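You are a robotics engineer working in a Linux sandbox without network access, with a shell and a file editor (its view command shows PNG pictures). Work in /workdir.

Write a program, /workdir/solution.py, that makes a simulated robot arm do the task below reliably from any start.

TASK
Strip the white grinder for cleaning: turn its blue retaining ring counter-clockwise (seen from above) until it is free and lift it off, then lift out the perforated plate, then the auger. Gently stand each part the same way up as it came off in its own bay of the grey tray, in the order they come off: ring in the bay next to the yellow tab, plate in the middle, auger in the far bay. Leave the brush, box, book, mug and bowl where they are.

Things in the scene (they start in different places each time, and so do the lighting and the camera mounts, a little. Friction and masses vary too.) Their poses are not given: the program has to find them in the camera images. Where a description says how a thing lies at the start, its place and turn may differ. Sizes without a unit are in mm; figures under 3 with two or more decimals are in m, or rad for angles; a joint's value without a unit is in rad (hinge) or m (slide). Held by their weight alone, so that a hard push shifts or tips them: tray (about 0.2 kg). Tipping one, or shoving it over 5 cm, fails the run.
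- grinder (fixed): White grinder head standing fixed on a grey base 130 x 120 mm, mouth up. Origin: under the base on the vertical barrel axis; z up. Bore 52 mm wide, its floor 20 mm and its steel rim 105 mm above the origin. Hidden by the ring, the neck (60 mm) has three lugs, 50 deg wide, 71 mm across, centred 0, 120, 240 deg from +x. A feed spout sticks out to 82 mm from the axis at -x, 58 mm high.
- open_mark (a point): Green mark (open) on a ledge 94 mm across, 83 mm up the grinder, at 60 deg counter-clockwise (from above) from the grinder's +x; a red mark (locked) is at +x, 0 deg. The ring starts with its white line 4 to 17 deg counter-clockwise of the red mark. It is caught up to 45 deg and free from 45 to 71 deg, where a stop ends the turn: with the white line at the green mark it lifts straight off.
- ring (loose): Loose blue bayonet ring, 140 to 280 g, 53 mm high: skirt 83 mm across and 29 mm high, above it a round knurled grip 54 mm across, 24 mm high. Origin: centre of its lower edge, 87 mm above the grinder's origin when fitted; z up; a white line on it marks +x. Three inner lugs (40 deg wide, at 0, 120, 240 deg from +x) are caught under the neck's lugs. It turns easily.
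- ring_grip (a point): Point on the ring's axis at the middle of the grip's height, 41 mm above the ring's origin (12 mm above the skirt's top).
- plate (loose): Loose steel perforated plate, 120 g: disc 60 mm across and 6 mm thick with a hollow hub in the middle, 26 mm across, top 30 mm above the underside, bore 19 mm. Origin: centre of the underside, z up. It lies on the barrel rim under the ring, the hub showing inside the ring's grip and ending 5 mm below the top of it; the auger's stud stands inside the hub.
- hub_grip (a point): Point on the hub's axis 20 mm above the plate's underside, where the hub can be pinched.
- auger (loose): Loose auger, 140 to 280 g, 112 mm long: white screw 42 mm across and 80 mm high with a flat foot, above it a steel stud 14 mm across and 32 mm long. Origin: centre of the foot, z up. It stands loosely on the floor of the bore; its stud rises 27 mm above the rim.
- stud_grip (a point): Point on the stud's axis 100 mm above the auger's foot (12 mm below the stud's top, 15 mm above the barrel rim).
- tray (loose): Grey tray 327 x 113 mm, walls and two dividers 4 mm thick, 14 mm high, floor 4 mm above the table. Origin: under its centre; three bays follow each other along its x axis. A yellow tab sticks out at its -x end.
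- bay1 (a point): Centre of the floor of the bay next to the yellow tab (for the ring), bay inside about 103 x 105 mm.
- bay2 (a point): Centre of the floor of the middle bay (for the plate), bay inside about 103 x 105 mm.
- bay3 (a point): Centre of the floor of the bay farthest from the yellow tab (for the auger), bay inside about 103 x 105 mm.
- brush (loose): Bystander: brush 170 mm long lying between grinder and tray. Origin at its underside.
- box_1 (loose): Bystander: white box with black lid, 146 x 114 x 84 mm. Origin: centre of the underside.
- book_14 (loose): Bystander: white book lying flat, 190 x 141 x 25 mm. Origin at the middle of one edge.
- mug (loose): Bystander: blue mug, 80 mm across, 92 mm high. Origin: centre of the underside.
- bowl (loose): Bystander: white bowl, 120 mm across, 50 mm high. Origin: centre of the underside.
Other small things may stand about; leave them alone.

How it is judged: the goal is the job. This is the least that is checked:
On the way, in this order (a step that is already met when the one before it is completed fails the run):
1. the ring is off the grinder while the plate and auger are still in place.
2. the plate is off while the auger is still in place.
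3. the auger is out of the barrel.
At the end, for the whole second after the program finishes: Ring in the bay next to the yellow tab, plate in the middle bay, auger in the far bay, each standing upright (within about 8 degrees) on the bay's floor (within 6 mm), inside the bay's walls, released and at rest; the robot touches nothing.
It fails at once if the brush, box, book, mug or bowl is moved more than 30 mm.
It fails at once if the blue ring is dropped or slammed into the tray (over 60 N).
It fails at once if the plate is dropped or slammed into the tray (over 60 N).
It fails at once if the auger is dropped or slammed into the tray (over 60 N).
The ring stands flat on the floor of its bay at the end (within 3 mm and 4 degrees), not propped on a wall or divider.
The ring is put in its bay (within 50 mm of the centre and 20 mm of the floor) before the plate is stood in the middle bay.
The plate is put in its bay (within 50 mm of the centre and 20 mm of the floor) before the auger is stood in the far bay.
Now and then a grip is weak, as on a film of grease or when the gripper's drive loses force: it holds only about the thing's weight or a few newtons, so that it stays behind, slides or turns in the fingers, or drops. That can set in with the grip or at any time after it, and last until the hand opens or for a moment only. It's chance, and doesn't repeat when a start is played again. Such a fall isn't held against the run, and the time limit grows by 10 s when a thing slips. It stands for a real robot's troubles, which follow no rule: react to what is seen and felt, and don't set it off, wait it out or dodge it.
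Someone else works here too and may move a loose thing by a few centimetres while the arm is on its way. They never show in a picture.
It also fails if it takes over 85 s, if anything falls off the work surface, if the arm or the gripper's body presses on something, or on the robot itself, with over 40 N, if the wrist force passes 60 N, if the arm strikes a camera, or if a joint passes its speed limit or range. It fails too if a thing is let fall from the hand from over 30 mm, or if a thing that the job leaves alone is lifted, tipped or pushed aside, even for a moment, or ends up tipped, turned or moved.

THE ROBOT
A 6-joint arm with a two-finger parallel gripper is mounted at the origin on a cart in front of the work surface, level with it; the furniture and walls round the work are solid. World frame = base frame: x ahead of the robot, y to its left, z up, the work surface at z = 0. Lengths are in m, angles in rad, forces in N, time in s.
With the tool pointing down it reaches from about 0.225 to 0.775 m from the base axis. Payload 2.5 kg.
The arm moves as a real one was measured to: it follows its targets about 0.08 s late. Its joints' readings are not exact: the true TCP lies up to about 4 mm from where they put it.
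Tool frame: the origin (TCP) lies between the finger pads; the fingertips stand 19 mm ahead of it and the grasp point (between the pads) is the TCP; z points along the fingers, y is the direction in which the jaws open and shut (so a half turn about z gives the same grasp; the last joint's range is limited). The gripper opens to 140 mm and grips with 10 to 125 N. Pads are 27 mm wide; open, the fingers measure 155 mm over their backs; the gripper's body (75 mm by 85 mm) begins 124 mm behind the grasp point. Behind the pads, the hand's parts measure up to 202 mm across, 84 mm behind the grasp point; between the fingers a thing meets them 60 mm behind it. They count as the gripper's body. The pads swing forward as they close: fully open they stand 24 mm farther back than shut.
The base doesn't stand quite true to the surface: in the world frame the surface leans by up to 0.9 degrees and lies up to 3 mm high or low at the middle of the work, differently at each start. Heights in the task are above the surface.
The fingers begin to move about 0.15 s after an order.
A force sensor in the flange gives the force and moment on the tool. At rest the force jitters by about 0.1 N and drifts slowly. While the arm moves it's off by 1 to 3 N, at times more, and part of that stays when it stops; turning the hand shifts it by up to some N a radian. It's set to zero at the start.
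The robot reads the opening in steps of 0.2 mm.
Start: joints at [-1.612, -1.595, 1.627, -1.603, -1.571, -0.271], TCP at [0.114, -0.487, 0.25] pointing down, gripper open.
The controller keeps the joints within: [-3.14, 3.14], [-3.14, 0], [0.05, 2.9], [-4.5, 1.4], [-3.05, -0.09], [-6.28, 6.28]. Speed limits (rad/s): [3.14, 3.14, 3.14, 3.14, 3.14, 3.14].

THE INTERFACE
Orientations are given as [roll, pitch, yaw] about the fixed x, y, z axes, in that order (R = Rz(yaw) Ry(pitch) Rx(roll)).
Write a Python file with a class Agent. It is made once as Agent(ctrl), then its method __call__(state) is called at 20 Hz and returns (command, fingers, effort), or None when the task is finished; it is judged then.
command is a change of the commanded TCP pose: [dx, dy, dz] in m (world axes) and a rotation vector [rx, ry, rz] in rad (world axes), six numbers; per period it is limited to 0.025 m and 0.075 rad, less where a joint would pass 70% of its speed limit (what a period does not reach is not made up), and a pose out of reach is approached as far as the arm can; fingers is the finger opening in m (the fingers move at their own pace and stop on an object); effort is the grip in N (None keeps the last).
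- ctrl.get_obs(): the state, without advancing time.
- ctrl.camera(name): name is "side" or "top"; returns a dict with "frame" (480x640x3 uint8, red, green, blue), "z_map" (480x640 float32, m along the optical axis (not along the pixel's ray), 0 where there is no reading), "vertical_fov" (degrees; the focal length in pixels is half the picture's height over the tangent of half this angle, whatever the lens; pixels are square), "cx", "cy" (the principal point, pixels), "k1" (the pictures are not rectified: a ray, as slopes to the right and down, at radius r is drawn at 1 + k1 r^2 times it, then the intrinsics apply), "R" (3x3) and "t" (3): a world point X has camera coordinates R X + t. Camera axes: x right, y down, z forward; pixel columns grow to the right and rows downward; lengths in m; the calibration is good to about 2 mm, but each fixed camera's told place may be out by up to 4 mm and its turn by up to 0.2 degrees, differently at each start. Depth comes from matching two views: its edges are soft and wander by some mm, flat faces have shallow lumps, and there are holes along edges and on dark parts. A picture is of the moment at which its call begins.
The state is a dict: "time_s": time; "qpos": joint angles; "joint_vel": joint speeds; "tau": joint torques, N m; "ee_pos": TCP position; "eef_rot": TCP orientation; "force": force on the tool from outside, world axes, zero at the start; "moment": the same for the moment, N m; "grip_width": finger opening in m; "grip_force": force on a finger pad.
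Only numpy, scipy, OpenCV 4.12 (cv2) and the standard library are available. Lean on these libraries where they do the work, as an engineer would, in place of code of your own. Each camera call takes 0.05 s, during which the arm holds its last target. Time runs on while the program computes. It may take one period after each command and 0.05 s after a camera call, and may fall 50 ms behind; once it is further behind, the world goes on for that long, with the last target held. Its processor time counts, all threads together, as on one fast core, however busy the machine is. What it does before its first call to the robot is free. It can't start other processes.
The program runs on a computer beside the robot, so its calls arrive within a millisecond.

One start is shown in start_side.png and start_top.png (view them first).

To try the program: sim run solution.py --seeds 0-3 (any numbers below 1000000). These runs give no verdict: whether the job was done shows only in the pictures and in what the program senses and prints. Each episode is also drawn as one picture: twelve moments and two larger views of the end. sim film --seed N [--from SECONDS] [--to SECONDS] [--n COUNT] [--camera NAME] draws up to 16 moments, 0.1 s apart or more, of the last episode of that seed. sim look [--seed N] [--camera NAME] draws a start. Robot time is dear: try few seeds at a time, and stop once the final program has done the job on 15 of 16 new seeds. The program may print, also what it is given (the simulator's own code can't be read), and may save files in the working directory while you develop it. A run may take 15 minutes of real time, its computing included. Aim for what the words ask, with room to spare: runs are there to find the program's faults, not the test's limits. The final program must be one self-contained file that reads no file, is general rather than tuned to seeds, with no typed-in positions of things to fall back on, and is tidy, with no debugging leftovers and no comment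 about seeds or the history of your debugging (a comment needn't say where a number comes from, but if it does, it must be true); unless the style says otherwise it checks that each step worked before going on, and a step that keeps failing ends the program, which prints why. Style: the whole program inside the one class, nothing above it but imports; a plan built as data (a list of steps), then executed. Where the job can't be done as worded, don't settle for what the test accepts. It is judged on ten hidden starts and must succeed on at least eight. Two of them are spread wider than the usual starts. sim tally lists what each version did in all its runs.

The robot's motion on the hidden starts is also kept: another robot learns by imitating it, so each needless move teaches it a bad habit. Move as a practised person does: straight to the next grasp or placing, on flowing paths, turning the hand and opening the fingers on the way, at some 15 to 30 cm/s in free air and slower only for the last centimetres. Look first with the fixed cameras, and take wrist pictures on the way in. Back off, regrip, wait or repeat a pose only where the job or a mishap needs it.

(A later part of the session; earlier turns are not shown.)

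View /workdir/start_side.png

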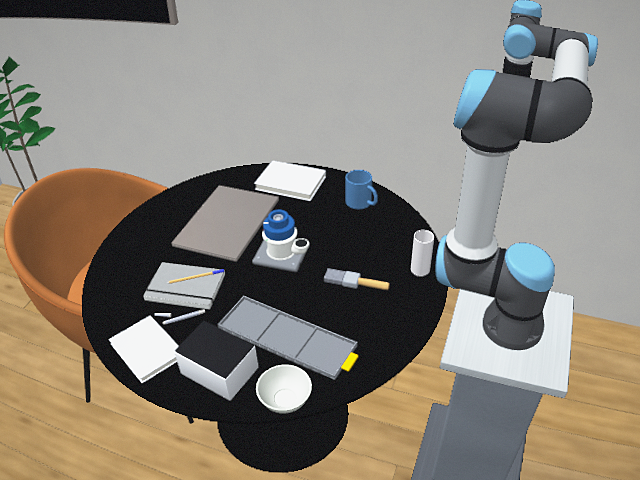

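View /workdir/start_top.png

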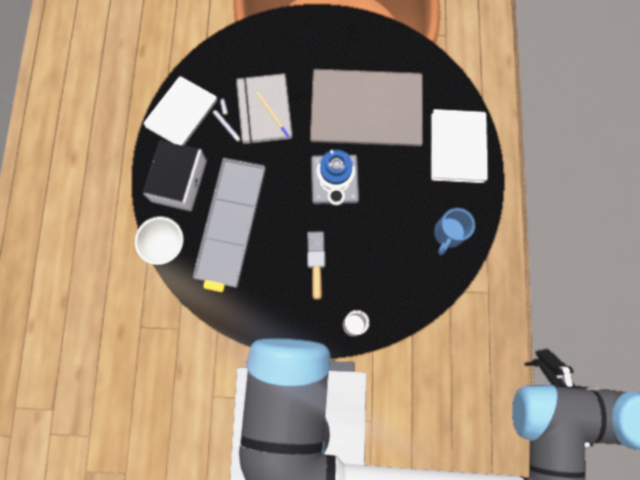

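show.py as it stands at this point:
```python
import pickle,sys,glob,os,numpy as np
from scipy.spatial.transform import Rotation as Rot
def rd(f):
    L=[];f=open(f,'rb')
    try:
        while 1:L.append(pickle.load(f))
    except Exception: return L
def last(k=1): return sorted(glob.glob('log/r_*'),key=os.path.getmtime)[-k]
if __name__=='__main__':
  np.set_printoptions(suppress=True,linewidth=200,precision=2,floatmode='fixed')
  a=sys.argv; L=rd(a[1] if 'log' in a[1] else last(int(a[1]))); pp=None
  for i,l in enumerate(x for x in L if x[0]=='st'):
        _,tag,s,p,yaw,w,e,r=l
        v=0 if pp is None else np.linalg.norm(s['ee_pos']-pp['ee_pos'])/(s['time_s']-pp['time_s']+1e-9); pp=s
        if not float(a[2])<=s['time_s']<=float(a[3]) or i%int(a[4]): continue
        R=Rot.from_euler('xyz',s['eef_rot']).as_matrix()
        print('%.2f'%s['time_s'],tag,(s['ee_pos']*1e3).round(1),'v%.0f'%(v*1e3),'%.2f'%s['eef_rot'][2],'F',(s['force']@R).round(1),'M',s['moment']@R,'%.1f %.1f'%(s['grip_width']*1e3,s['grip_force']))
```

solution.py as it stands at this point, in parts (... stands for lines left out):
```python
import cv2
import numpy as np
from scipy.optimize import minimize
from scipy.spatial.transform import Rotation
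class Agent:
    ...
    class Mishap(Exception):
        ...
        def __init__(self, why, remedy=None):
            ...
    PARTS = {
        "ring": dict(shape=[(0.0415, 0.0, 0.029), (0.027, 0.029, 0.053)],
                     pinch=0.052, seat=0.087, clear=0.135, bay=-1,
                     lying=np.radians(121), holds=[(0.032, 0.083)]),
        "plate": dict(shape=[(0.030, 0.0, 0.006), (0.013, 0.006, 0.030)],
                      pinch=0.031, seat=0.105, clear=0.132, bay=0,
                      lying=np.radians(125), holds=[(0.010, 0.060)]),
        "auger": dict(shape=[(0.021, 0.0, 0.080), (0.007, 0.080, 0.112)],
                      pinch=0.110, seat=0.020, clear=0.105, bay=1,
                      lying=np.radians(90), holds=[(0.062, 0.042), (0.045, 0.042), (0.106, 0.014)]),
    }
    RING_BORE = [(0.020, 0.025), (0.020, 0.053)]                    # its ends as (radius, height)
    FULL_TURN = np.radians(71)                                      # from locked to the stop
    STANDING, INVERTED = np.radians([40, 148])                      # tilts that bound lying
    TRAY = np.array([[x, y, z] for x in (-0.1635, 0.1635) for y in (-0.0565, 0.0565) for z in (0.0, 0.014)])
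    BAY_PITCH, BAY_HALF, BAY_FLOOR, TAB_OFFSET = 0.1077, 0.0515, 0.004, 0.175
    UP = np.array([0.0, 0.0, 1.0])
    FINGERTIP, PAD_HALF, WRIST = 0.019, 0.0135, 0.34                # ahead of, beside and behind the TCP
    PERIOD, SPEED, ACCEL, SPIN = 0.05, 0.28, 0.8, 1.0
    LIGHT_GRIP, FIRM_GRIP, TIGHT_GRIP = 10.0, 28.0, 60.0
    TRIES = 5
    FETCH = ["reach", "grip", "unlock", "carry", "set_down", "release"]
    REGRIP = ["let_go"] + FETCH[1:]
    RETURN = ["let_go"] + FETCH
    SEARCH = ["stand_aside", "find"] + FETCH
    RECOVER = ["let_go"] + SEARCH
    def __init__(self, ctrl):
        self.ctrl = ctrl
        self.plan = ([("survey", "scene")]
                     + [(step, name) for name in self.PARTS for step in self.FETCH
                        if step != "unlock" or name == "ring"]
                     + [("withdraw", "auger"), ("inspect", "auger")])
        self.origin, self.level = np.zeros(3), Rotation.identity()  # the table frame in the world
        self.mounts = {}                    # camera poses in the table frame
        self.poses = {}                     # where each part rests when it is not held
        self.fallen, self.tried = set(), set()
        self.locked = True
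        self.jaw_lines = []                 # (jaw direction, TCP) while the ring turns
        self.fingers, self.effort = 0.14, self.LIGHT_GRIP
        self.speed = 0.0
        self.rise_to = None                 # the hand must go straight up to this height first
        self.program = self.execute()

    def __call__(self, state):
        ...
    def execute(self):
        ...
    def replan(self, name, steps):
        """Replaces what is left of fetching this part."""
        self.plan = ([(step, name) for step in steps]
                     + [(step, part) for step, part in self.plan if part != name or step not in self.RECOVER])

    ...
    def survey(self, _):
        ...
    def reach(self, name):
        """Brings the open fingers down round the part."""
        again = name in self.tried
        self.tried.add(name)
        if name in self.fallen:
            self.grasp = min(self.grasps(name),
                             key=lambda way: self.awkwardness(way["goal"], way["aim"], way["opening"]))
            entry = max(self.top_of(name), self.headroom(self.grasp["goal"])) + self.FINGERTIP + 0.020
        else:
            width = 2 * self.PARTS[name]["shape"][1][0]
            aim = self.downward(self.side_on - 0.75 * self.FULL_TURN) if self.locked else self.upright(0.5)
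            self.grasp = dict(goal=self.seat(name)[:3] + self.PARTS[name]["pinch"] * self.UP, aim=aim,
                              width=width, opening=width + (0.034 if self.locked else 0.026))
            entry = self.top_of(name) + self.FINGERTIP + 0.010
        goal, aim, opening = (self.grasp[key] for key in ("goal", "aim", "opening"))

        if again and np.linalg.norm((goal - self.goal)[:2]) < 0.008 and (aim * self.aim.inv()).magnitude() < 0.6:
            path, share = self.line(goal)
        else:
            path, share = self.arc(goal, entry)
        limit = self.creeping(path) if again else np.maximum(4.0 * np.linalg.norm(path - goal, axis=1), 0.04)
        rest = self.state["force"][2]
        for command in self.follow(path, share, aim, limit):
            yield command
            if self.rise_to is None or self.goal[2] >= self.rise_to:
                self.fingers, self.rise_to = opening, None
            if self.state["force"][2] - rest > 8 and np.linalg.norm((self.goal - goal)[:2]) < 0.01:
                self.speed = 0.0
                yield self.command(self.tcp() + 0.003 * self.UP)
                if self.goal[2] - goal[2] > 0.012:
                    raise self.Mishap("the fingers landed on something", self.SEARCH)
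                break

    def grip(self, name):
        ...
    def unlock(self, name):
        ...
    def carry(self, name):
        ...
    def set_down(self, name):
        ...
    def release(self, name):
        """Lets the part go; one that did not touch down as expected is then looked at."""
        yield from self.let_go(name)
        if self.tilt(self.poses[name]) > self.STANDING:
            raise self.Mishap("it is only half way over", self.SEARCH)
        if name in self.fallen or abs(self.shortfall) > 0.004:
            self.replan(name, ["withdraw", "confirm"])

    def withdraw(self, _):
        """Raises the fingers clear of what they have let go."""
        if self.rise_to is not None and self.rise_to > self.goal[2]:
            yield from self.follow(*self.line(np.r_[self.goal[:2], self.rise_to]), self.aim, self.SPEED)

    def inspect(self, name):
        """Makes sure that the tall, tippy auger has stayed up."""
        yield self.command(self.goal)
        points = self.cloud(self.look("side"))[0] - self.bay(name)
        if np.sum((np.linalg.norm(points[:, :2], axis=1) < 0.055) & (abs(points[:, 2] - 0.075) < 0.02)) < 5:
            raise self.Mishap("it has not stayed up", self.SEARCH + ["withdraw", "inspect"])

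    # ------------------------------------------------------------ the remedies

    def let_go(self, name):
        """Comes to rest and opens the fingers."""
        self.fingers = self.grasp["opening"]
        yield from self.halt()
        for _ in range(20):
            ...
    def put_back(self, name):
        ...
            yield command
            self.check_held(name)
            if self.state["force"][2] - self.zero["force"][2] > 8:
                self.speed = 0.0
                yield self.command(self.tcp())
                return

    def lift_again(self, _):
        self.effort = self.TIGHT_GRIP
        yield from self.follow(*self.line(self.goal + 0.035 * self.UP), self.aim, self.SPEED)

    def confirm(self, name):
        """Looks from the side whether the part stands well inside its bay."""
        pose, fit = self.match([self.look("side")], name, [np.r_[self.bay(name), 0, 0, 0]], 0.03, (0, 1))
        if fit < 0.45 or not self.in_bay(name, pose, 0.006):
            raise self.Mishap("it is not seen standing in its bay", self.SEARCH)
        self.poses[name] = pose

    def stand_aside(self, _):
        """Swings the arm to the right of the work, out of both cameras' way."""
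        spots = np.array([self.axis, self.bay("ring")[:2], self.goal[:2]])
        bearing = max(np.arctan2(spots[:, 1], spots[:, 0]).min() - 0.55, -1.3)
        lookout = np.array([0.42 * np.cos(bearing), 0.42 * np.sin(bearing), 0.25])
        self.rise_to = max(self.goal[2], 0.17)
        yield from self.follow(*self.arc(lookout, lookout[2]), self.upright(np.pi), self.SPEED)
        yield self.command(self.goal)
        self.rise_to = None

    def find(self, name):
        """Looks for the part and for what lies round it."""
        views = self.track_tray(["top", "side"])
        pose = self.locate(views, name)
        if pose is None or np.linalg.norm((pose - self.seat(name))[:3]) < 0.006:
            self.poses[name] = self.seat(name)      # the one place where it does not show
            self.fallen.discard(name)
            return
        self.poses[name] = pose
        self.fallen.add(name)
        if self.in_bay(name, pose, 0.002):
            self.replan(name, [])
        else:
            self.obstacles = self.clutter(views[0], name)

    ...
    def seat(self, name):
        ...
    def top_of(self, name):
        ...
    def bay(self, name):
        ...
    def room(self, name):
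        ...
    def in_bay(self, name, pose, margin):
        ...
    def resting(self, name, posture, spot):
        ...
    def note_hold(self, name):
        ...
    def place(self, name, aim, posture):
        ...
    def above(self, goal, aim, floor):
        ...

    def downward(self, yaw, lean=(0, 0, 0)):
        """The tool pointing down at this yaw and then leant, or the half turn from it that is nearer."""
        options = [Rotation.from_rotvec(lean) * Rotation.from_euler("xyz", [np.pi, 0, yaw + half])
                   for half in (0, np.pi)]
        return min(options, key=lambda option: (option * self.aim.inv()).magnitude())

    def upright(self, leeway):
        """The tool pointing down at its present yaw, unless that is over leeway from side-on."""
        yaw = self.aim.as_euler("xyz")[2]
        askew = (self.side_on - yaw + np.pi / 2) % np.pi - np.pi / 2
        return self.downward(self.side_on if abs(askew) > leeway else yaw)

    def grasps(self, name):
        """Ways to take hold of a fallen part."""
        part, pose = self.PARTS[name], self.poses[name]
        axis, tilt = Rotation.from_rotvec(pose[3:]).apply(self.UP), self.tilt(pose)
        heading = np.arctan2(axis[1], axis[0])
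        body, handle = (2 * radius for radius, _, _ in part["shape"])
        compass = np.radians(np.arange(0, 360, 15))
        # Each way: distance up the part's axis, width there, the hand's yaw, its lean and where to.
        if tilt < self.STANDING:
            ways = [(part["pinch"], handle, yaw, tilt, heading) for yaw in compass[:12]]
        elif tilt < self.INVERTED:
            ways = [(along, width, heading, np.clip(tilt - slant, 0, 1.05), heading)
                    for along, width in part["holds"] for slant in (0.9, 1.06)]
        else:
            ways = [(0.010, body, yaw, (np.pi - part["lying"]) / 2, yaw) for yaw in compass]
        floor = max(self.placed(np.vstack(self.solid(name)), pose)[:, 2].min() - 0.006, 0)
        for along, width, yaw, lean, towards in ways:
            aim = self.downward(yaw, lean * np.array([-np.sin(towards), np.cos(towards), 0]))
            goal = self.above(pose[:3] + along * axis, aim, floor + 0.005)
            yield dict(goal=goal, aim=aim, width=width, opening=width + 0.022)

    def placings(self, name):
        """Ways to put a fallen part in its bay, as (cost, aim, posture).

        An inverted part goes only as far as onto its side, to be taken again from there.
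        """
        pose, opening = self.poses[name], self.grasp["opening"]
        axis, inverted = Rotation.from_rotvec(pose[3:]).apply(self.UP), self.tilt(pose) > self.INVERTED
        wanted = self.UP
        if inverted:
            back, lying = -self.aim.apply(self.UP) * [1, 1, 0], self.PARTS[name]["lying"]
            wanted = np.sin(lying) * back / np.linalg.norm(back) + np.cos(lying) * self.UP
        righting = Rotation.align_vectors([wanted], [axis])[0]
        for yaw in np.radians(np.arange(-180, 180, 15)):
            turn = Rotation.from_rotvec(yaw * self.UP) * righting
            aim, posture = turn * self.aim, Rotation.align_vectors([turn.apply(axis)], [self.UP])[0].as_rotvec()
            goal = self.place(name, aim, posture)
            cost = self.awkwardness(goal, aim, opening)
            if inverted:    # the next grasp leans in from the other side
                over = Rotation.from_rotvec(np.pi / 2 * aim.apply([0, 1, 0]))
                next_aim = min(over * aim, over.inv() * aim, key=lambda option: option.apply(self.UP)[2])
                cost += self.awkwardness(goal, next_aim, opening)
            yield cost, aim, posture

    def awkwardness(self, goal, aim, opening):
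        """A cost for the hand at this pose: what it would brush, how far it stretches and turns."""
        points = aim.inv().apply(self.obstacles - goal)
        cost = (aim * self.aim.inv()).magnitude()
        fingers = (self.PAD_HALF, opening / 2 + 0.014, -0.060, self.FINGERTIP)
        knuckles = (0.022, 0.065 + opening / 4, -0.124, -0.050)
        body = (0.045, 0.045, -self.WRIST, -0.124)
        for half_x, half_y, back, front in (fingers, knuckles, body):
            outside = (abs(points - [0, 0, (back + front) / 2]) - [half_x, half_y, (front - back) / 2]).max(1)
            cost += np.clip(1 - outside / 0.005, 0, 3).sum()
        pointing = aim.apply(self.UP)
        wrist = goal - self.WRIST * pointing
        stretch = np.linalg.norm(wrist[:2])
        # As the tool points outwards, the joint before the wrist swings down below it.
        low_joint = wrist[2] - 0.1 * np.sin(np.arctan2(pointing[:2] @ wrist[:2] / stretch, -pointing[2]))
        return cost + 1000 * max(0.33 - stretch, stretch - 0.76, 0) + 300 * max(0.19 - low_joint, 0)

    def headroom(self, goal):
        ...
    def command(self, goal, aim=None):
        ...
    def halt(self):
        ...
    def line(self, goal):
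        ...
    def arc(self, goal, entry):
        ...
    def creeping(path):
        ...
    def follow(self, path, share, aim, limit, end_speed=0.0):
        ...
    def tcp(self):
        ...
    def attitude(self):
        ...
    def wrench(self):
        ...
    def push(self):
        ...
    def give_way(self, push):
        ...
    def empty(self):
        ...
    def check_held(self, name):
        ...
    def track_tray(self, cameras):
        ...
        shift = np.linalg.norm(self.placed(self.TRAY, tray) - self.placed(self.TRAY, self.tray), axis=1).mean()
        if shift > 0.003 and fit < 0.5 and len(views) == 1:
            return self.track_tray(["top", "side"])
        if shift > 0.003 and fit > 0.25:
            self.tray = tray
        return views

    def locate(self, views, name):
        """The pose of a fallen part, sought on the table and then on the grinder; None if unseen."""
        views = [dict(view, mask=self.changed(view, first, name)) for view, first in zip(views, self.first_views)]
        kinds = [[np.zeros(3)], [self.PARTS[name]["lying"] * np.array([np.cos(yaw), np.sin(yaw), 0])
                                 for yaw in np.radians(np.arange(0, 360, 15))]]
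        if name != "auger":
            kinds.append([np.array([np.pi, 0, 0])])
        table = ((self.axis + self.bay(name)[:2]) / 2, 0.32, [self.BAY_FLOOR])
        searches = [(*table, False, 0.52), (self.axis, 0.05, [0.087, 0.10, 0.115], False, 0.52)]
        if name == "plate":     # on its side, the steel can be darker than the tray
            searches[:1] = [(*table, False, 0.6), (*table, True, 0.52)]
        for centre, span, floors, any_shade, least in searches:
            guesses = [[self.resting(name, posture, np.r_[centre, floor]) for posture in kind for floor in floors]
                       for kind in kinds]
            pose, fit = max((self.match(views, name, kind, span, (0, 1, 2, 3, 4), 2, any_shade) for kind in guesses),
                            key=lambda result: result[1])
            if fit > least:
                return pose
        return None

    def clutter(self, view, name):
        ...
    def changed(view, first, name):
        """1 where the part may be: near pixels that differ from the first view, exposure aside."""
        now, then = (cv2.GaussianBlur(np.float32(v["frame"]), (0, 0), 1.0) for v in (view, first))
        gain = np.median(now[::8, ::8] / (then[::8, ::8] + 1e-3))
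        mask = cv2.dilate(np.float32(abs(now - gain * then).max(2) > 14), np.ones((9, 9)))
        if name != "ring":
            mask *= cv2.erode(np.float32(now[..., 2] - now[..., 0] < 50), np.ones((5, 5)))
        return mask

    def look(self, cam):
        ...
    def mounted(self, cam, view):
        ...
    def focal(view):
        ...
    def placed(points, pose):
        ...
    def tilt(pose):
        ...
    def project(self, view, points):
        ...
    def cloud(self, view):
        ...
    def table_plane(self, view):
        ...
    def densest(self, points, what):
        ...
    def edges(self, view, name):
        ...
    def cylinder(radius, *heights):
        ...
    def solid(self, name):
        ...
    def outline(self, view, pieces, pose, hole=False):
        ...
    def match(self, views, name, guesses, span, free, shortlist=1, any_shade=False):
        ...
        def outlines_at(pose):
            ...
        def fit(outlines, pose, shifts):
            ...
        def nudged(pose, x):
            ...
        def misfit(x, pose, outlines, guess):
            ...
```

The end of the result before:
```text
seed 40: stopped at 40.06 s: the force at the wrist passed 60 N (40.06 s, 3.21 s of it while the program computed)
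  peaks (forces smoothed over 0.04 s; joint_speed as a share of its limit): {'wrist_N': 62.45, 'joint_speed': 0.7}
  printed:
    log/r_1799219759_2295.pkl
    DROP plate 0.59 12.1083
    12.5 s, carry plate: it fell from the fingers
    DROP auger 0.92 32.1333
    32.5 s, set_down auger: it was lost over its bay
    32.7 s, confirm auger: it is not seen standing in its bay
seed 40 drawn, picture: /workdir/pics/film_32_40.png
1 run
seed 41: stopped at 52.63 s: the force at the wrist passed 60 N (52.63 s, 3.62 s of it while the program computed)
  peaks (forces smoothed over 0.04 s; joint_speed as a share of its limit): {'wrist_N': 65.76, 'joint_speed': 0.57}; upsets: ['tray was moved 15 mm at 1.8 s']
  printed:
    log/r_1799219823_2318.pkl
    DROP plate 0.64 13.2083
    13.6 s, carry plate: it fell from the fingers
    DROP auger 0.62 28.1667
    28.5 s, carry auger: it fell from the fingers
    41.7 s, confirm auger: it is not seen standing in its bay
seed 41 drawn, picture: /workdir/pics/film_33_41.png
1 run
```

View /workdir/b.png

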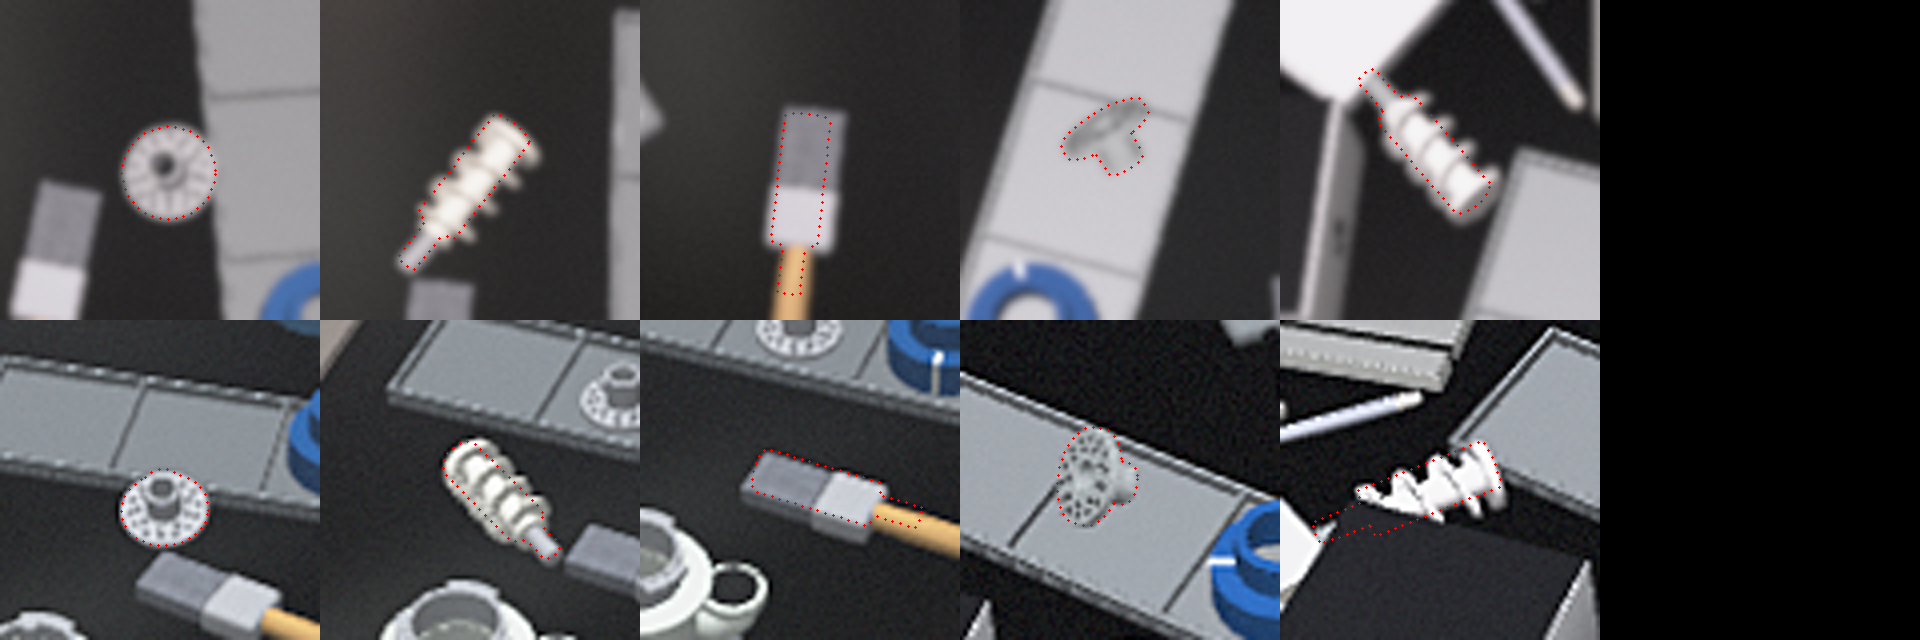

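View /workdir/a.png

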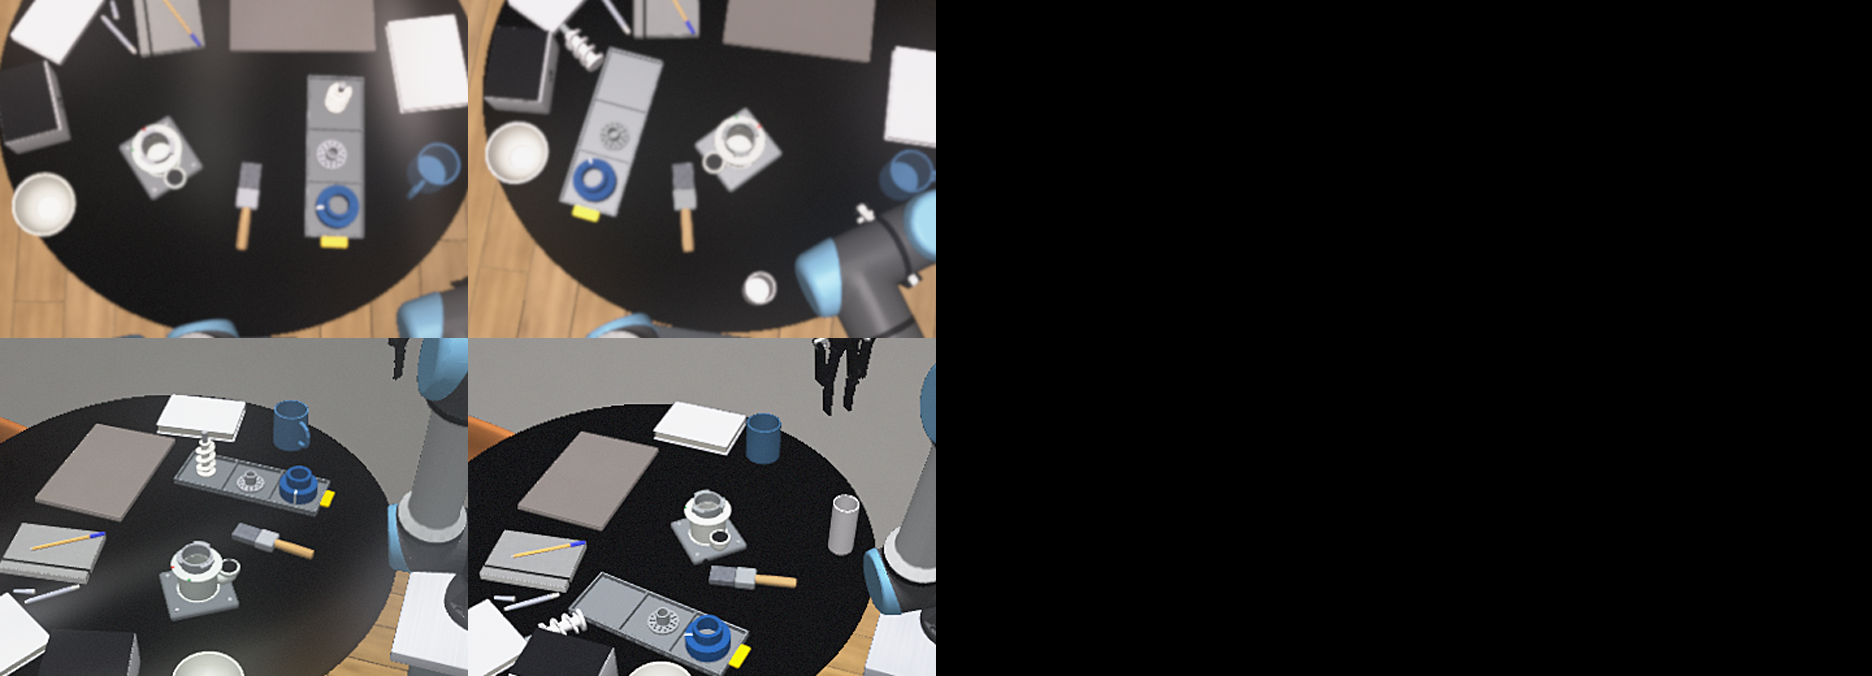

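```bash
cd /workdir; python3 show.py log/r_1799219759_2295.pkl 36.5 41 3 | tail -22; echo; python3 show.py log/r_1799219823_2318.pkl 49.5 53 2 | tail -28;  python3 show.py log/r_1799219759_2295.pkl 20.5 26 4; grep -n "def place" -A3 solution.py | head
```

View /workdir/pics/film_32_40.png

```text
36.86 reach [ 334.30 -260.70  257.90] v82 2.30 F [-1.40 -2.10  0.50] M [ 0.15 -0.05  0.02] 40.0 0.0
37.01 reach [ 348.20 -240.60  257.70] v203 2.29 F [-1.70 -1.20  0.10] M [ 0.14 -0.06  0.02] 36.1 0.0
37.16 reach [ 370.40 -208.20  257.40] v277 2.26 F [-0.70 -1.80 -0.70] M [-0.05  0.01  0.04] 36.1 0.0
37.31 reach [ 394.10 -173.60  257.20] v280 2.21 F [-1.00 -0.70  0.40] M [-0.07  0.03  0.02] 36.1 0.0
37.46 reach [ 417.80 -139.00  257.00] v279 2.14 F [-1.20 -0.50  1.50] M [-0.10  0.09  0.02] 36.1 0.0
37.61 reach [ 441.40 -104.40  256.80] v280 2.05 F [-0.50 -0.90 -0.50] M [-0.14  0.15  0.03] 36.1 0.0
37.76 reach [465.10 -69.80 256.50] v280 1.95 F [ 0.10 -0.00  2.00] M [-0.15  0.24  0.03] 36.1 0.0
37.91 reach [488.80 -35.10 256.00] v280 1.84 F [-0.00 -1.20 -0.60] M [-0.17  0.32  0.01] 36.1 0.0
38.06 reach [512.50  -0.50 255.30] v280 1.73 F [-0.80 -0.20 -1.80] M [-0.20  0.42  0.02] 36.1 0.0
38.21 reach [536.20  34.10 254.40] v280 1.61 F [-0.20 -1.00  0.70] M [-0.21  0.51  0.01] 36.1 0.0
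38.36 reach [559.90  68.80 253.00] v280 1.49 F [-0.10 -0.00 -0.30] M [-0.19  0.62  0.02] 36.1 0.0
38.51 reach [583.70 103.40 251.30] v280 1.37 F [-0.80 -0.30  0.80] M [-0.19  0.70 -0.00] 36.1 0.0
38.66 reach [607.40 138.00 248.90] v280 1.25 F [-0.10  1.10 -0.40] M [-0.14  0.79 -0.00] 36.1 0.0
38.81 reach [631.20 172.40 245.90] v278 1.15 F [ 0.10  0.10 -0.20] M [-0.15  0.95  0.01] 36.1 0.0
38.96 reach [649.60 197.30 243.30] v159 1.08 F [ 1.20  1.40 -0.50] M [-0.21  0.96  0.00] 36.1 0.0
39.11 reach [655.70 217.10 230.20] v206 1.01 F [ 0.30  1.90 -0.30] M [-0.09  0.88 -0.01] 36.1 0.0
39.26 reach [656.10 239.70 207.30] v215 0.96 F [-0.00  1.20  0.00] M [-0.01  0.88 -0.00] 36.1 0.0
39.41 reach [660.00 261.00 182.20] v220 0.92 F [ 0.50 -0.50 -0.10] M [ 0.11  0.99 -0.01] 36.1 0.0
39.56 reach [665.50 271.30 157.50] v178 0.92 F [-0.40  0.10 -1.30] M [0.00 0.95 0.00] 36.1 0.0
39.71 reach [665.10 271.40 123.30] v260 0.92 F [ 0.10  0.10 -0.80] M [0.02 0.84 0.00] 36.1 0.0
39.86 reach [664.10 271.00  83.30] v251 0.92 F [0.10 0.50 0.40] M [ 0.02  0.95 -0.01] 36.1 0.0
40.01 reach [664.40 270.00  58.00] v115 0.91 F [-27.30   5.20 -47.60] M [-2.58 -7.58  0.58] 36.1 27.4

49.83 carry [457.70 -34.20 164.30] v260 3.05 F [-2.00 -0.30  0.30] M [-0.01  0.91 -0.01] 38.0 60.3
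49.92 carry [457.70 -34.00 185.10] v188 3.05 F [-2.00  0.00 -0.30] M [-0.03  0.91  0.00] 38.0 60.3
50.02 carry [459.70 -35.80 198.40] v125 3.04 F [-0.10  1.60 -0.00] M [-0.22  1.17 -0.02] 38.0 60.3
50.12 carry [468.50 -44.90 207.90] v176 3.00 F [-0.20 -0.50 -0.60] M [-0.05  1.06 -0.01] 38.0 60.3
50.23 carry [480.20 -57.20 213.90] v173 2.91 F [-1.40 -0.30  0.70] M [ 0.19  0.76 -0.01] 38.0 60.2
50.33 carry [489.80 -67.30 216.90] v133 2.83 F [-0.70  0.10 -0.20] M [ 0.26  0.67 -0.01] 38.0 60.2
50.42 carry [497.80 -75.70 218.70] v113 2.75 F [-1.20 -0.10 -0.20] M [ 0.36  0.56 -0.02] 38.0 60.2
50.52 carry [505.00 -83.20 220.10] v102 2.67 F [-1.00  1.00  2.10] M [ 0.47  0.43 -0.02] 38.0 60.2
50.62 carry [511.60 -90.10 221.20] v95 2.60 F [-1.50  0.40  2.00] M [ 0.56  0.31 -0.03] 38.0 60.2
50.73 carry [517.80 -96.60 222.00] v90 2.53 F [-2.20  0.40  1.00] M [ 0.62  0.15 -0.03] 38.0 60.2
50.83 carry [ 523.90 -102.90  222.60] v86 2.47 F [-1.60 -0.20 -0.10] M [ 0.70  0.02 -0.02] 38.0 60.2
50.92 carry [ 529.70 -109.00  223.10] v84 2.41 F [-1.40  0.40  1.50] M [ 0.72 -0.15 -0.03] 38.0 60.3
51.02 carry [ 535.40 -115.00  223.40] v82 2.35 F [-0.80  0.70  0.50] M [ 0.77 -0.30 -0.03] 38.0 60.3
51.12 carry [ 541.00 -120.90  223.70] v81 2.29 F [-1.10  0.70  0.70] M [ 0.80 -0.45 -0.02] 38.0 60.3
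51.23 carry [ 546.60 -126.80  223.80] v81 2.22 F [-2.20  1.60 -0.30] M [ 0.79 -0.64 -0.04] 38.0 60.3
51.33 carry [ 552.20 -132.60  223.80] v81 2.16 F [-1.50  0.30  1.20] M [ 0.78 -0.80 -0.04] 38.0 60.3
51.42 carry [ 557.90 -138.60  223.70] v82 2.10 F [-1.80  1.10  0.10] M [ 0.77 -0.95 -0.03] 38.0 60.3
51.52 carry [ 563.60 -144.60  223.50] v83 2.04 F [-1.80  0.70  1.10] M [ 0.71 -1.08 -0.03] 38.0 60.3
51.62 carry [ 569.40 -150.70  223.10] v86 1.97 F [-2.90  2.10 -0.40] M [ 0.64 -1.23 -0.03] 38.0 60.3
51.73 carry [ 575.50 -157.10  222.60] v89 1.90 F [-2.10  1.10  0.80] M [ 0.59 -1.35 -0.02] 38.0 60.3
51.83 carry [ 581.80 -163.70  222.00] v93 1.82 F [0.20 3.30 0.10] M [ 0.48 -1.48 -0.01] 38.0 60.3
51.92 carry [ 588.60 -170.80  221.00] v100 1.74 F [-1.20  1.90  1.20] M [ 0.43 -1.59 -0.01] 38.0 60.3
52.02 carry [ 595.90 -178.40  219.70] v109 1.64 F [-0.10  1.30 -0.10] M [ 0.34 -1.67 -0.01] 38.0 60.3
52.12 carry [ 604.10 -187.10  217.90] v126 1.53 F [-0.20  1.50  0.20] M [ 0.24 -1.74 -0.01] 38.0 60.3
52.23 carry [ 614.20 -197.70  214.70] v160 1.40 F [0.70 2.40 0.40] M [ 0.15 -1.74 -0.01] 38.0 60.3
52.33 carry [ 626.10 -210.50  208.00] v190 1.28 F [-1.60  4.40  0.30] M [-0.16 -2.00 -0.01] 38.0 60.3
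52.42 carry [ 633.30 -218.40  197.80] v134 1.22 F [-1.20  3.80 -0.30] M [-0.27 -1.93  0.01] 38.0 60.3
52.52 carry [ 634.60 -219.70  183.30] v162 1.22 F [ 1.00  1.90 -0.70] M [-0.09 -1.75 -0.01] 38.0 60.3
20.68 reach [550.80 169.30  45.90] v27 -2.40 F [ 1.90 -0.30 -1.40] M [-0.02  1.54 -0.02] 82.1 0.0
20.88 reach [550.70 169.20  40.60] v27 -2.40 F [ 1.50 -0.60 -1.50] M [-0.03  1.55 -0.01] 82.1 0.0
21.08 reach [550.70 169.20  35.20] v27 -2.40 F [ 1.80 -1.40 -1.00] M [-0.05  1.54 -0.01] 82.1 0.0
21.28 reach [550.60 169.20  30.30] v19 -2.40 F [ 1.70 -0.40 -2.10] M [-0.03  1.55 -0.02] 82.1 0.0
21.48 grip [550.60 169.20  28.60] v1 -2.40 F [ 1.80 -0.60 -1.90] M [-0.02  1.48 -0.03] 82.1 0.1
21.68 carry [550.50 169.20  28.80] v2 -2.40 F [ 2.80  0.10 -1.70] M [-0.19  1.73 -0.04] 53.6 60.4
21.88 carry [550.60 169.20  38.70] v82 -2.40 F [ 3.20 -1.00 -0.30] M [-0.03  1.96 -0.02] 53.6 60.3
22.08 carry [551.00 169.30  63.20] v150 -2.40 F [ 3.40 -1.40 -0.80] M [-0.04  1.97 -0.02] 53.6 60.3
22.28 carry [551.20 169.40  89.40] v77 -2.44 F [ 3.40 -0.50 -0.60] M [-0.01  1.97 -0.03] 53.6 60.3
22.48 carry [550.20 170.50  95.80] v22 -2.65 F [ 2.70 -1.60  0.30] M [ 0.24  1.68 -0.02] 53.6 60.3
22.68 carry [548.60 171.70  98.20] v14 -2.81 F [ 2.10 -1.70 -0.20] M [0.51 1.43 0.00] 53.6 60.3
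22.88 carry [546.90 172.90  99.50] v11 -2.92 F [ 2.30 -1.20 -0.10] M [0.74 1.12 0.01] 53.6 60.3
23.08 carry [545.20 174.00 100.40] v11 -3.01 F [ 0.70 -1.30  0.30] M [0.89 0.79 0.02] 53.6 60.2
23.28 carry [543.50 175.10 100.90] v10 -3.09 F [-0.70 -2.00  0.30] M [0.99 0.36 0.04] 53.6 60.2
23.48 carry [541.90 176.20 101.10] v10 3.12 F [ 0.30 -2.70 -0.50] M [ 1.03 -0.04  0.04] 53.6 60.2
23.68 carry [540.20 177.30 101.10] v10 3.05 F [-1.60 -1.70 -0.20] M [ 1.03 -0.44  0.05] 53.6 60.2
23.88 carry [538.60 178.40 100.70] v9 2.98 F [-1.90 -1.30  0.20] M [ 0.95 -0.86  0.03] 53.6 60.2
24.08 carry [536.90 179.60 100.00] v11 2.90 F [-2.50 -0.80 -0.40] M [ 0.83 -1.23  0.03] 53.6 60.2
24.28 carry [535.20 180.70  98.80] v12 2.79 F [-3.30 -1.20 -0.40] M [ 0.62 -1.56  0.04] 53.6 60.2
24.48 carry [533.60 181.80  97.00] v15 2.65 F [-3.00 -0.60 -1.30] M [ 0.39 -1.82  0.03] 53.6 60.3
24.68 carry [532.00 182.80  93.40] v28 2.41 F [-3.50 -1.30 -2.20] M [ 0.09 -2.04  0.03] 53.6 60.3
24.88 set_down [531.40 182.90  75.50] v125 2.30 F [-4.10 -0.50 -1.70] M [ 0.01 -2.14  0.02] 53.6 60.3
25.13 set_down [531.00 182.90  55.80] v73 2.29 F [-5.00 -0.70 -1.30] M [ 0.01 -2.17  0.02] 53.6 60.2
25.33 set_down [530.90 182.80  46.10] v36 2.29 F [-3.80 -1.10 -1.50] M [-0.02 -2.13  0.04] 53.6 60.2
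25.53 set_down [530.80 182.80  39.90] v30 2.29 F [-4.40 -0.90 -2.10] M [-0.01 -2.13  0.03] 53.6 60.2
25.73 set_down [530.80 182.80  34.10] v28 2.29 F [-3.70 -0.90 -1.70] M [-0.00 -2.12  0.04] 53.6 60.2
25.93 set_down [530.70 182.70  29.90] v17 2.29 F [-3.70 -0.80 -2.00] M [ 0.01 -2.13  0.02] 53.6 60.2
392:    def place(self, name, aim, posture):
393-        """Where the TCP is when the held part, or else the fingers, rest on the floor of its bay."""
394-        return self.above(self.resting(name, posture, self.bay(name))[:3] - aim.apply(self.offset), aim, self.BAY_FLOOR)
395-
--
654:    def placed(points, pose):
655-        return Rotation.from_rotvec(pose[3:]).apply(points) + pose[:3]
656-
657-    @staticmethod
```

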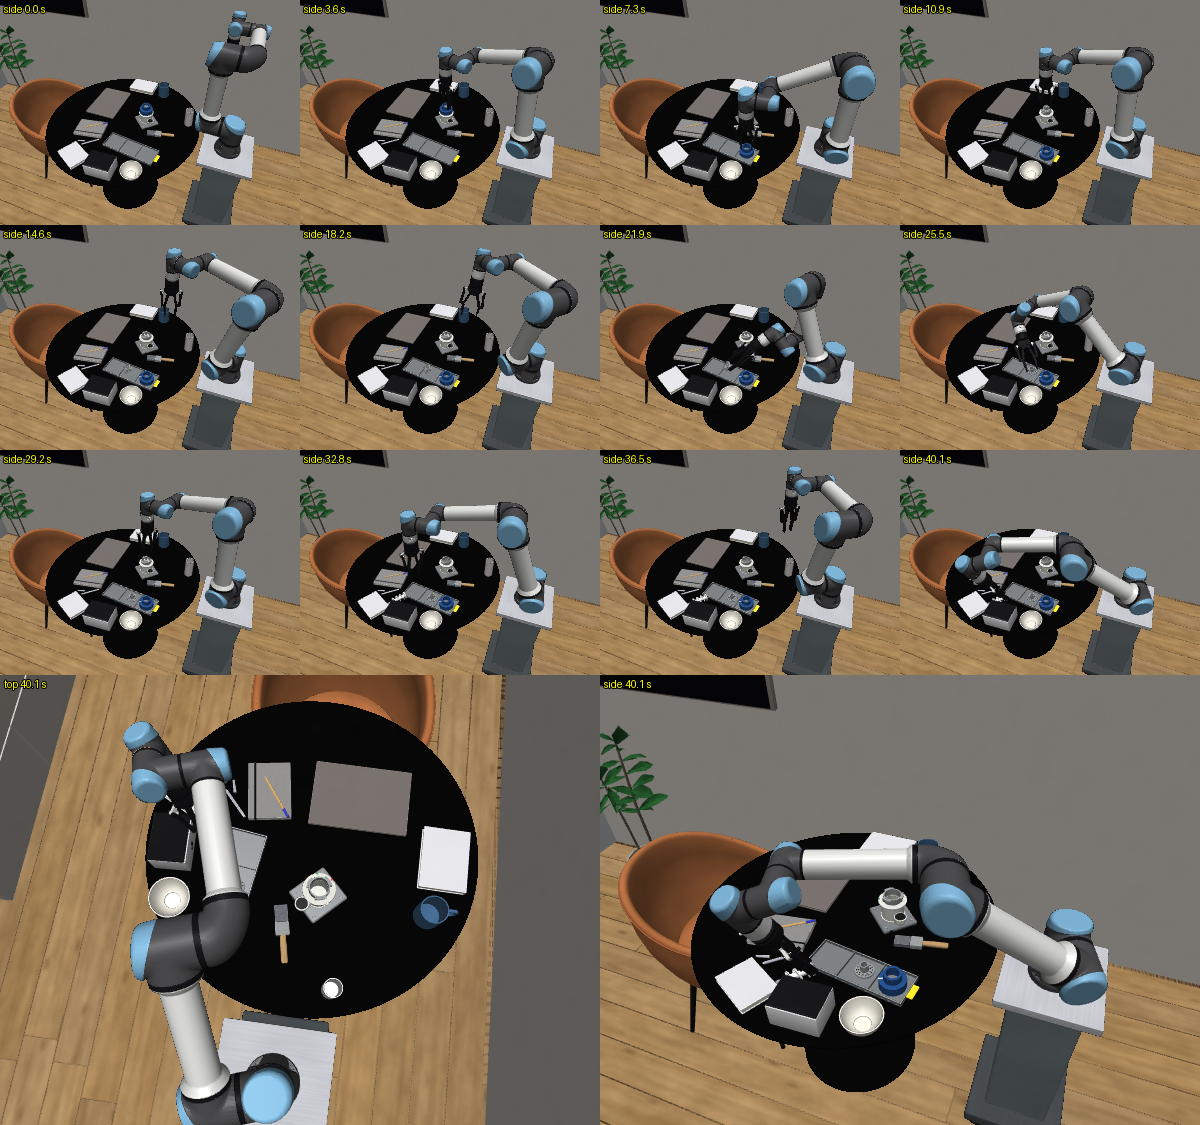

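```bash
cd /workdir; python3 - <<'E'
s=open('solution.py').read()
def rep(a,b):
    global s
    assert s.count(a)==1,(s.count(a),a)
    s=s.replace(a,b)
# plan and confirm
rep('("inspect", "auger")','("confirm", "auger")')
rep('''        self.plan = ([(step, name) for step in steps]
                     + [(step, part) for step, part in self.plan if part != name or step not in self.RECOVER])''','''        self.plan = [(step, name) for step in steps] + [item for item in self.plan if item[1] != name]''')
rep('"""Replaces what is left of fetching this part."""','"""Replaces what is left of the plan for this part."""')
rep('''        """Lets the part go; one that did not touch down as expected is then looked at."""''','''        """Lets the part go; the tippy auger, or a part that did not touch down as expected, is then looked at."""''')
rep('if name in self.fallen or abs(self.shortfall) > 0.004:','if name == "auger" or name in self.fallen or abs(self.shortfall) > 0.004:')
rep('''raise self.Mishap("it is only half way over", self.SEARCH)''','''raise self.Mishap("it is not upright yet", self.SEARCH)''')
a=s.index('    def inspect(self'); b=s.index('    # ------------------------------------------------------------ the remedies')
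s=s[:a]+'''    def confirm(self, name):
        """Looks from the side whether the part stands well inside its bay."""
        yield self.command(self.goal)
        view = self.look("side")
        if name == "auger":
            stands = self.auger_stands(view)
        else:
            pose, fit = self.match([view], name, [np.r_[self.bay(name), 0, 0, 0]], 0.03, (0, 1))
            stands = fit > 0.45 and self.in_bay(name, pose, 0.006)
        if not stands:
            raise self.Mishap("it is not seen standing in its bay", self.SEARCH)

'''+s[b:]
a=s.index('    def confirm(self',s.index('def lift_again')); b=s.index('    def stand_aside')
s=s[:a]+s[b:]
rep('''    def locate(self''','''    def auger_stands(self, view):
        """Whether the depth shows something in the auger's bay at the height of its upper turns."""
        points = self.cloud(view)[0] - self.bay("auger")
        return np.sum((np.linalg.norm(points[:, :2], axis=1) < 0.035) & (abs(points[:, 2] - 0.075) < 0.015)) >= 4

    def locate(self''')
rep('''        pose = self.locate(views, name)
''','''        if name == "auger" and self.auger_stands(views[1]):
            pose = np.r_[self.bay(name), 0, 0, 0]
        else:
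            pose = self.locate(views, name)
''')
rep('''            mask *= cv2.erode(np.float32(now[..., 2] - now[..., 0] < 50), np.ones((5, 5)))
''','''            mask *= cv2.erode(np.float32(now[..., 2] - now[..., 0] < 50), np.ones((5, 5)))
        if name == "auger":
            mask *= cv2.dilate(np.float32(now.min(2) > 190), np.ones((9, 9)))
''')
rep('''near pixels that differ from the first view, exposure aside."""''','''near pixels of its colour that differ from the first view, exposure aside."""''')
# grasp choice
rep('''            self.grasp = min(self.grasps(name),
                             key=lambda way: self.awkwardness(way["goal"], way["aim"], way["opening"]))
''','''            self.grasp = min(self.grasps(name), key=lambda grasp: grasp["cost"])
            if self.grasp["cost"] > self.HOPELESS:
                raise self.Mishap("it lies where the hand cannot get at it", ["find"] + self.FETCH)
''')
rep("    TRIES = 5\n","    TRIES, HOPELESS = 5, 300.0                                      # failures of a step; cost of a grasp\n")
rep('''                    for along, width in part["holds"] for slant in (0.9, 1.06)]''','''                    for along, width in part["holds"] for slant in (0.9, 1.06, np.pi)]''')
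rep('''            yield dict(goal=goal, aim=aim, width=width, opening=width + 0.022)''','''            # Held too far across its axis, it cannot be stood up in one go, only laid in its bay.
            relay, opening = -aim.apply(self.UP) @ axis < np.cos(1.25), width + 0.022
            yield dict(goal=goal, aim=aim, width=width, opening=opening, relay=relay,
                       cost=self.awkwardness(goal, aim, opening) + 20 * relay)''')
a=s.index('    def placings(self'); b=s.index('    def awkwardness')
s=s[:a]+'''    def placings(self, name):
        """Ways to put a fallen part in its bay, upright or else on its side, as (cost, aim, posture)."""
        pose, opening, lying = self.poses[name], self.grasp["opening"], self.PARTS[name]["lying"]
        axis = Rotation.from_rotvec(pose[3:]).apply(self.UP)
        flat = (-self.aim.apply(self.UP) if self.tilt(pose) > self.INVERTED else axis) * [1, 1, 0]
        heading = np.arctan2(flat[1], flat[0])
        wanted = Rotation.from_rotvec(self.leaning(lying * self.grasp["relay"], heading)).apply(self.UP)
        righting = Rotation.align_vectors([wanted], [axis])[0]
        for yaw in np.radians(np.arange(-180, 180, 15)):
            aim = Rotation.from_rotvec(yaw * self.UP) * righting * self.aim
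            posture = self.leaning(lying * self.grasp["relay"], heading + yaw)
            goal = self.place(name, aim, posture)
            cost = self.awkwardness(goal, aim, opening)
            if self.grasp["relay"]:     # it should lie well for the next grasp
                next_aim = self.downward(heading + yaw, self.leaning(lying - 1.06, heading + yaw))
                cost += self.awkwardness(goal, next_aim, opening)
            yield cost, aim, posture

'''+s[b:]
rep('self.downward(yaw, lean * np.array([-np.sin(towards), np.cos(towards), 0]))','self.downward(yaw, self.leaning(lean, towards))')
rep('''    def upright(self''','''    @staticmethod
    def leaning(angle, heading):
        """The rotation vector that leans the vertical by angle towards heading."""
        return angle * np.array([-np.sin(heading), np.cos(heading), 0])

    def upright(self''')
rep('''[self.PARTS[name]["lying"] * np.array([np.cos(yaw), np.sin(yaw), 0])
                                 for yaw in np.radians(np.arange(0, 360, 15))]]''','''[self.leaning(self.PARTS[name]["lying"], heading)
                                 for heading in np.radians(np.arange(0, 360, 15))]]''')
rep('''        # As the tool points outwards, the joint before the wrist swings down below it.
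        low_joint = wrist[2] - 0.1 * np.sin(np.arctan2(pointing[:2] @ wrist[:2] / stretch, -pointing[2]))
        return cost + 1000 * max(0.33 - stretch, stretch - 0.76, 0) + 300 * max(0.19 - low_joint, 0)''','''        # The forearm ends 0.1 short of the wrist, and below it as the tool points outwards.
        outwards = np.arctan2(pointing[:2] @ wrist[:2] / stretch, -pointing[2])
        out, up = stretch - 0.1 * np.cos(outwards), wrist[2] - 0.1 * np.sin(outwards)
        # The hand comes in about as far above this pose as the shoulder is above the table.
        return cost + 10000 * max(np.hypot(out, up) - 0.78, 0) + 1000 * max(0.23 - out, 0) + 300 * max(0.19 - up, 0)''')
rep('''            if self.state["force"][2] - rest > 8 and np.linalg.norm((self.goal - goal)[:2]) < 0.01:''','''            if np.linalg.norm(self.goal - goal) < 0.06 and np.linalg.norm((self.tcp() - self.goal)[:2]) > 0.02:
                self.goal, self.aim, self.speed, self.rise_to = self.tcp(), self.attitude(), 0.0, entry
                raise self.Mishap("the arm fell behind its path")
            if self.state["force"][2] - rest > 8 and np.linalg.norm((self.goal - goal)[:2]) < 0.01:''')
open('solution.py','w').write(s)
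E
cat > offau.py <<'E'
from show import *
import solution
class C:
    def __init__(s,d): s.d=d
    def camera(s,n): return s.d[n]
class A(solution.Agent):
    f=[]
    def match(s,*a):
        r=super().match(*a); s.f.append(round(float(r[1]),2)); return r
def cnt(a,v):
    p=a.cloud(v)[0]-a.bay('auger'); return int(np.sum((np.linalg.norm(p[:,:2],axis=1)<.035)&(abs(p[:,2]-.075)<.015)))
for f in sorted(glob.glob('log/r_*')):
    L=rd(f); P=[p for p in L if p[0]=='pic']
    if len(P)<4: continue
    a=A(C({p[1]:p[2] for p in P[:2]})); a.state=[l for l in L if l[0]=='st'][0][2]; a.survey(0)
    for i,l in enumerate(L):
        if l[0] in('loc','drop') and l[1]=='auger':
            Q=[p for p in L[:i] if p[0]=='pic'][-2:] if l[0]=='loc' else [p for p in L[i:] if p[0]=='pic'][:2]
            a.ctrl=C({p[1]:p[2] for p in Q}); V=a.track_tray(['top','side']); a.f=[]
            pose=a.locate(V,'auger'); o=[f[-12:],a.f,cnt(a,V[1])]
            if pose is not None:
                a.poses['auger']=pose; a.poses['ring'][:3]=a.bay('ring'); a.poses['plate'][:3]=a.bay('plate'); a.obstacles=a.clutter(V[0],'auger'); g=min(a.grasps('auger'),key=lambda g:g['cost'])
                o+=[pose[:3].round(3),np.degrees(a.tilt(pose)).round(),round(g['cost'],1),g['relay'],g['width']]
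            print(*o)
    Q=[p for p in P if p[1]=='side'][-1]; a.ctrl=C({p[1]:p[2] for p in P}); V=a.track_tray(['side']); print('    end count',f[-12:],cnt(a,V[0]))
E
OMP_NUM_THREADS=1 python3 offau.py
```

```text
    end count 481_1196.pkl 0
    end count 481_1197.pkl 13
    end count 481_1198.pkl 34
686_1349.pkl [0.27, 0.63] 0 [ 0.539 -0.124  0.034] 96.0 3.5 False 0.042
    end count 686_1349.pkl 0
686_1350.pkl [0.45, 0.28, 0.43, 0.3] 0
    end count 686_1350.pkl 0
686_1351.pkl [0.48, 0.68] 0 [0.639 0.113 0.068] 120.0 20.9 True 0.042
    end count 686_1351.pkl 0
686_1352.pkl [0.49, 0.66] 0 [0.597 0.056 0.025] 90.0 17.3 False 0.042
    end count 686_1352.pkl 0
    end count 393_1613.pkl 52
    end count 393_1616.pkl 16
    end count 393_1620.pkl 14
    end count 393_1621.pkl 40
462_1751.pkl [0.37, 0.63] 0 [ 0.534 -0.089  0.025] 90.0 1.3 False 0.042
    end count 462_1751.pkl 29
462_1753.pkl [0.38, 0.7] 0 [ 0.64  -0.343  0.024] 90.0 3.2 False 0.042
    end count 462_1753.pkl 12
462_1754.pkl [0.43, 0.75] 0 [ 0.451 -0.063  0.023] 90.0 84.8 True 0.042
    end count 462_1754.pkl 25
564_1852.pkl [0.38, 0.25, 0.41, 0.28] 0
    end count 564_1852.pkl 18
    end count 663_1876.pkl 0
    end count 813_1899.pkl 12
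    end count 872_1927.pkl 0
    end count 209_2086.pkl 36
    end count 276_2111.pkl 21
    end count 556_2181.pkl 0
    end count 556_2182.pkl 0
759_2295.pkl [0.46, 0.55] 0 [0.661 0.247 0.031] 92.0 43.3 True 0.042
    end count 759_2295.pkl 0
823_2318.pkl [0.52, 0.73] 0 [ 0.61  -0.09   0.025] 90.0 0.9 False 0.042
823_2318.pkl [0.52, 0.4, 0.35, 0.3] 13
    end count 823_2318.pkl 13
```

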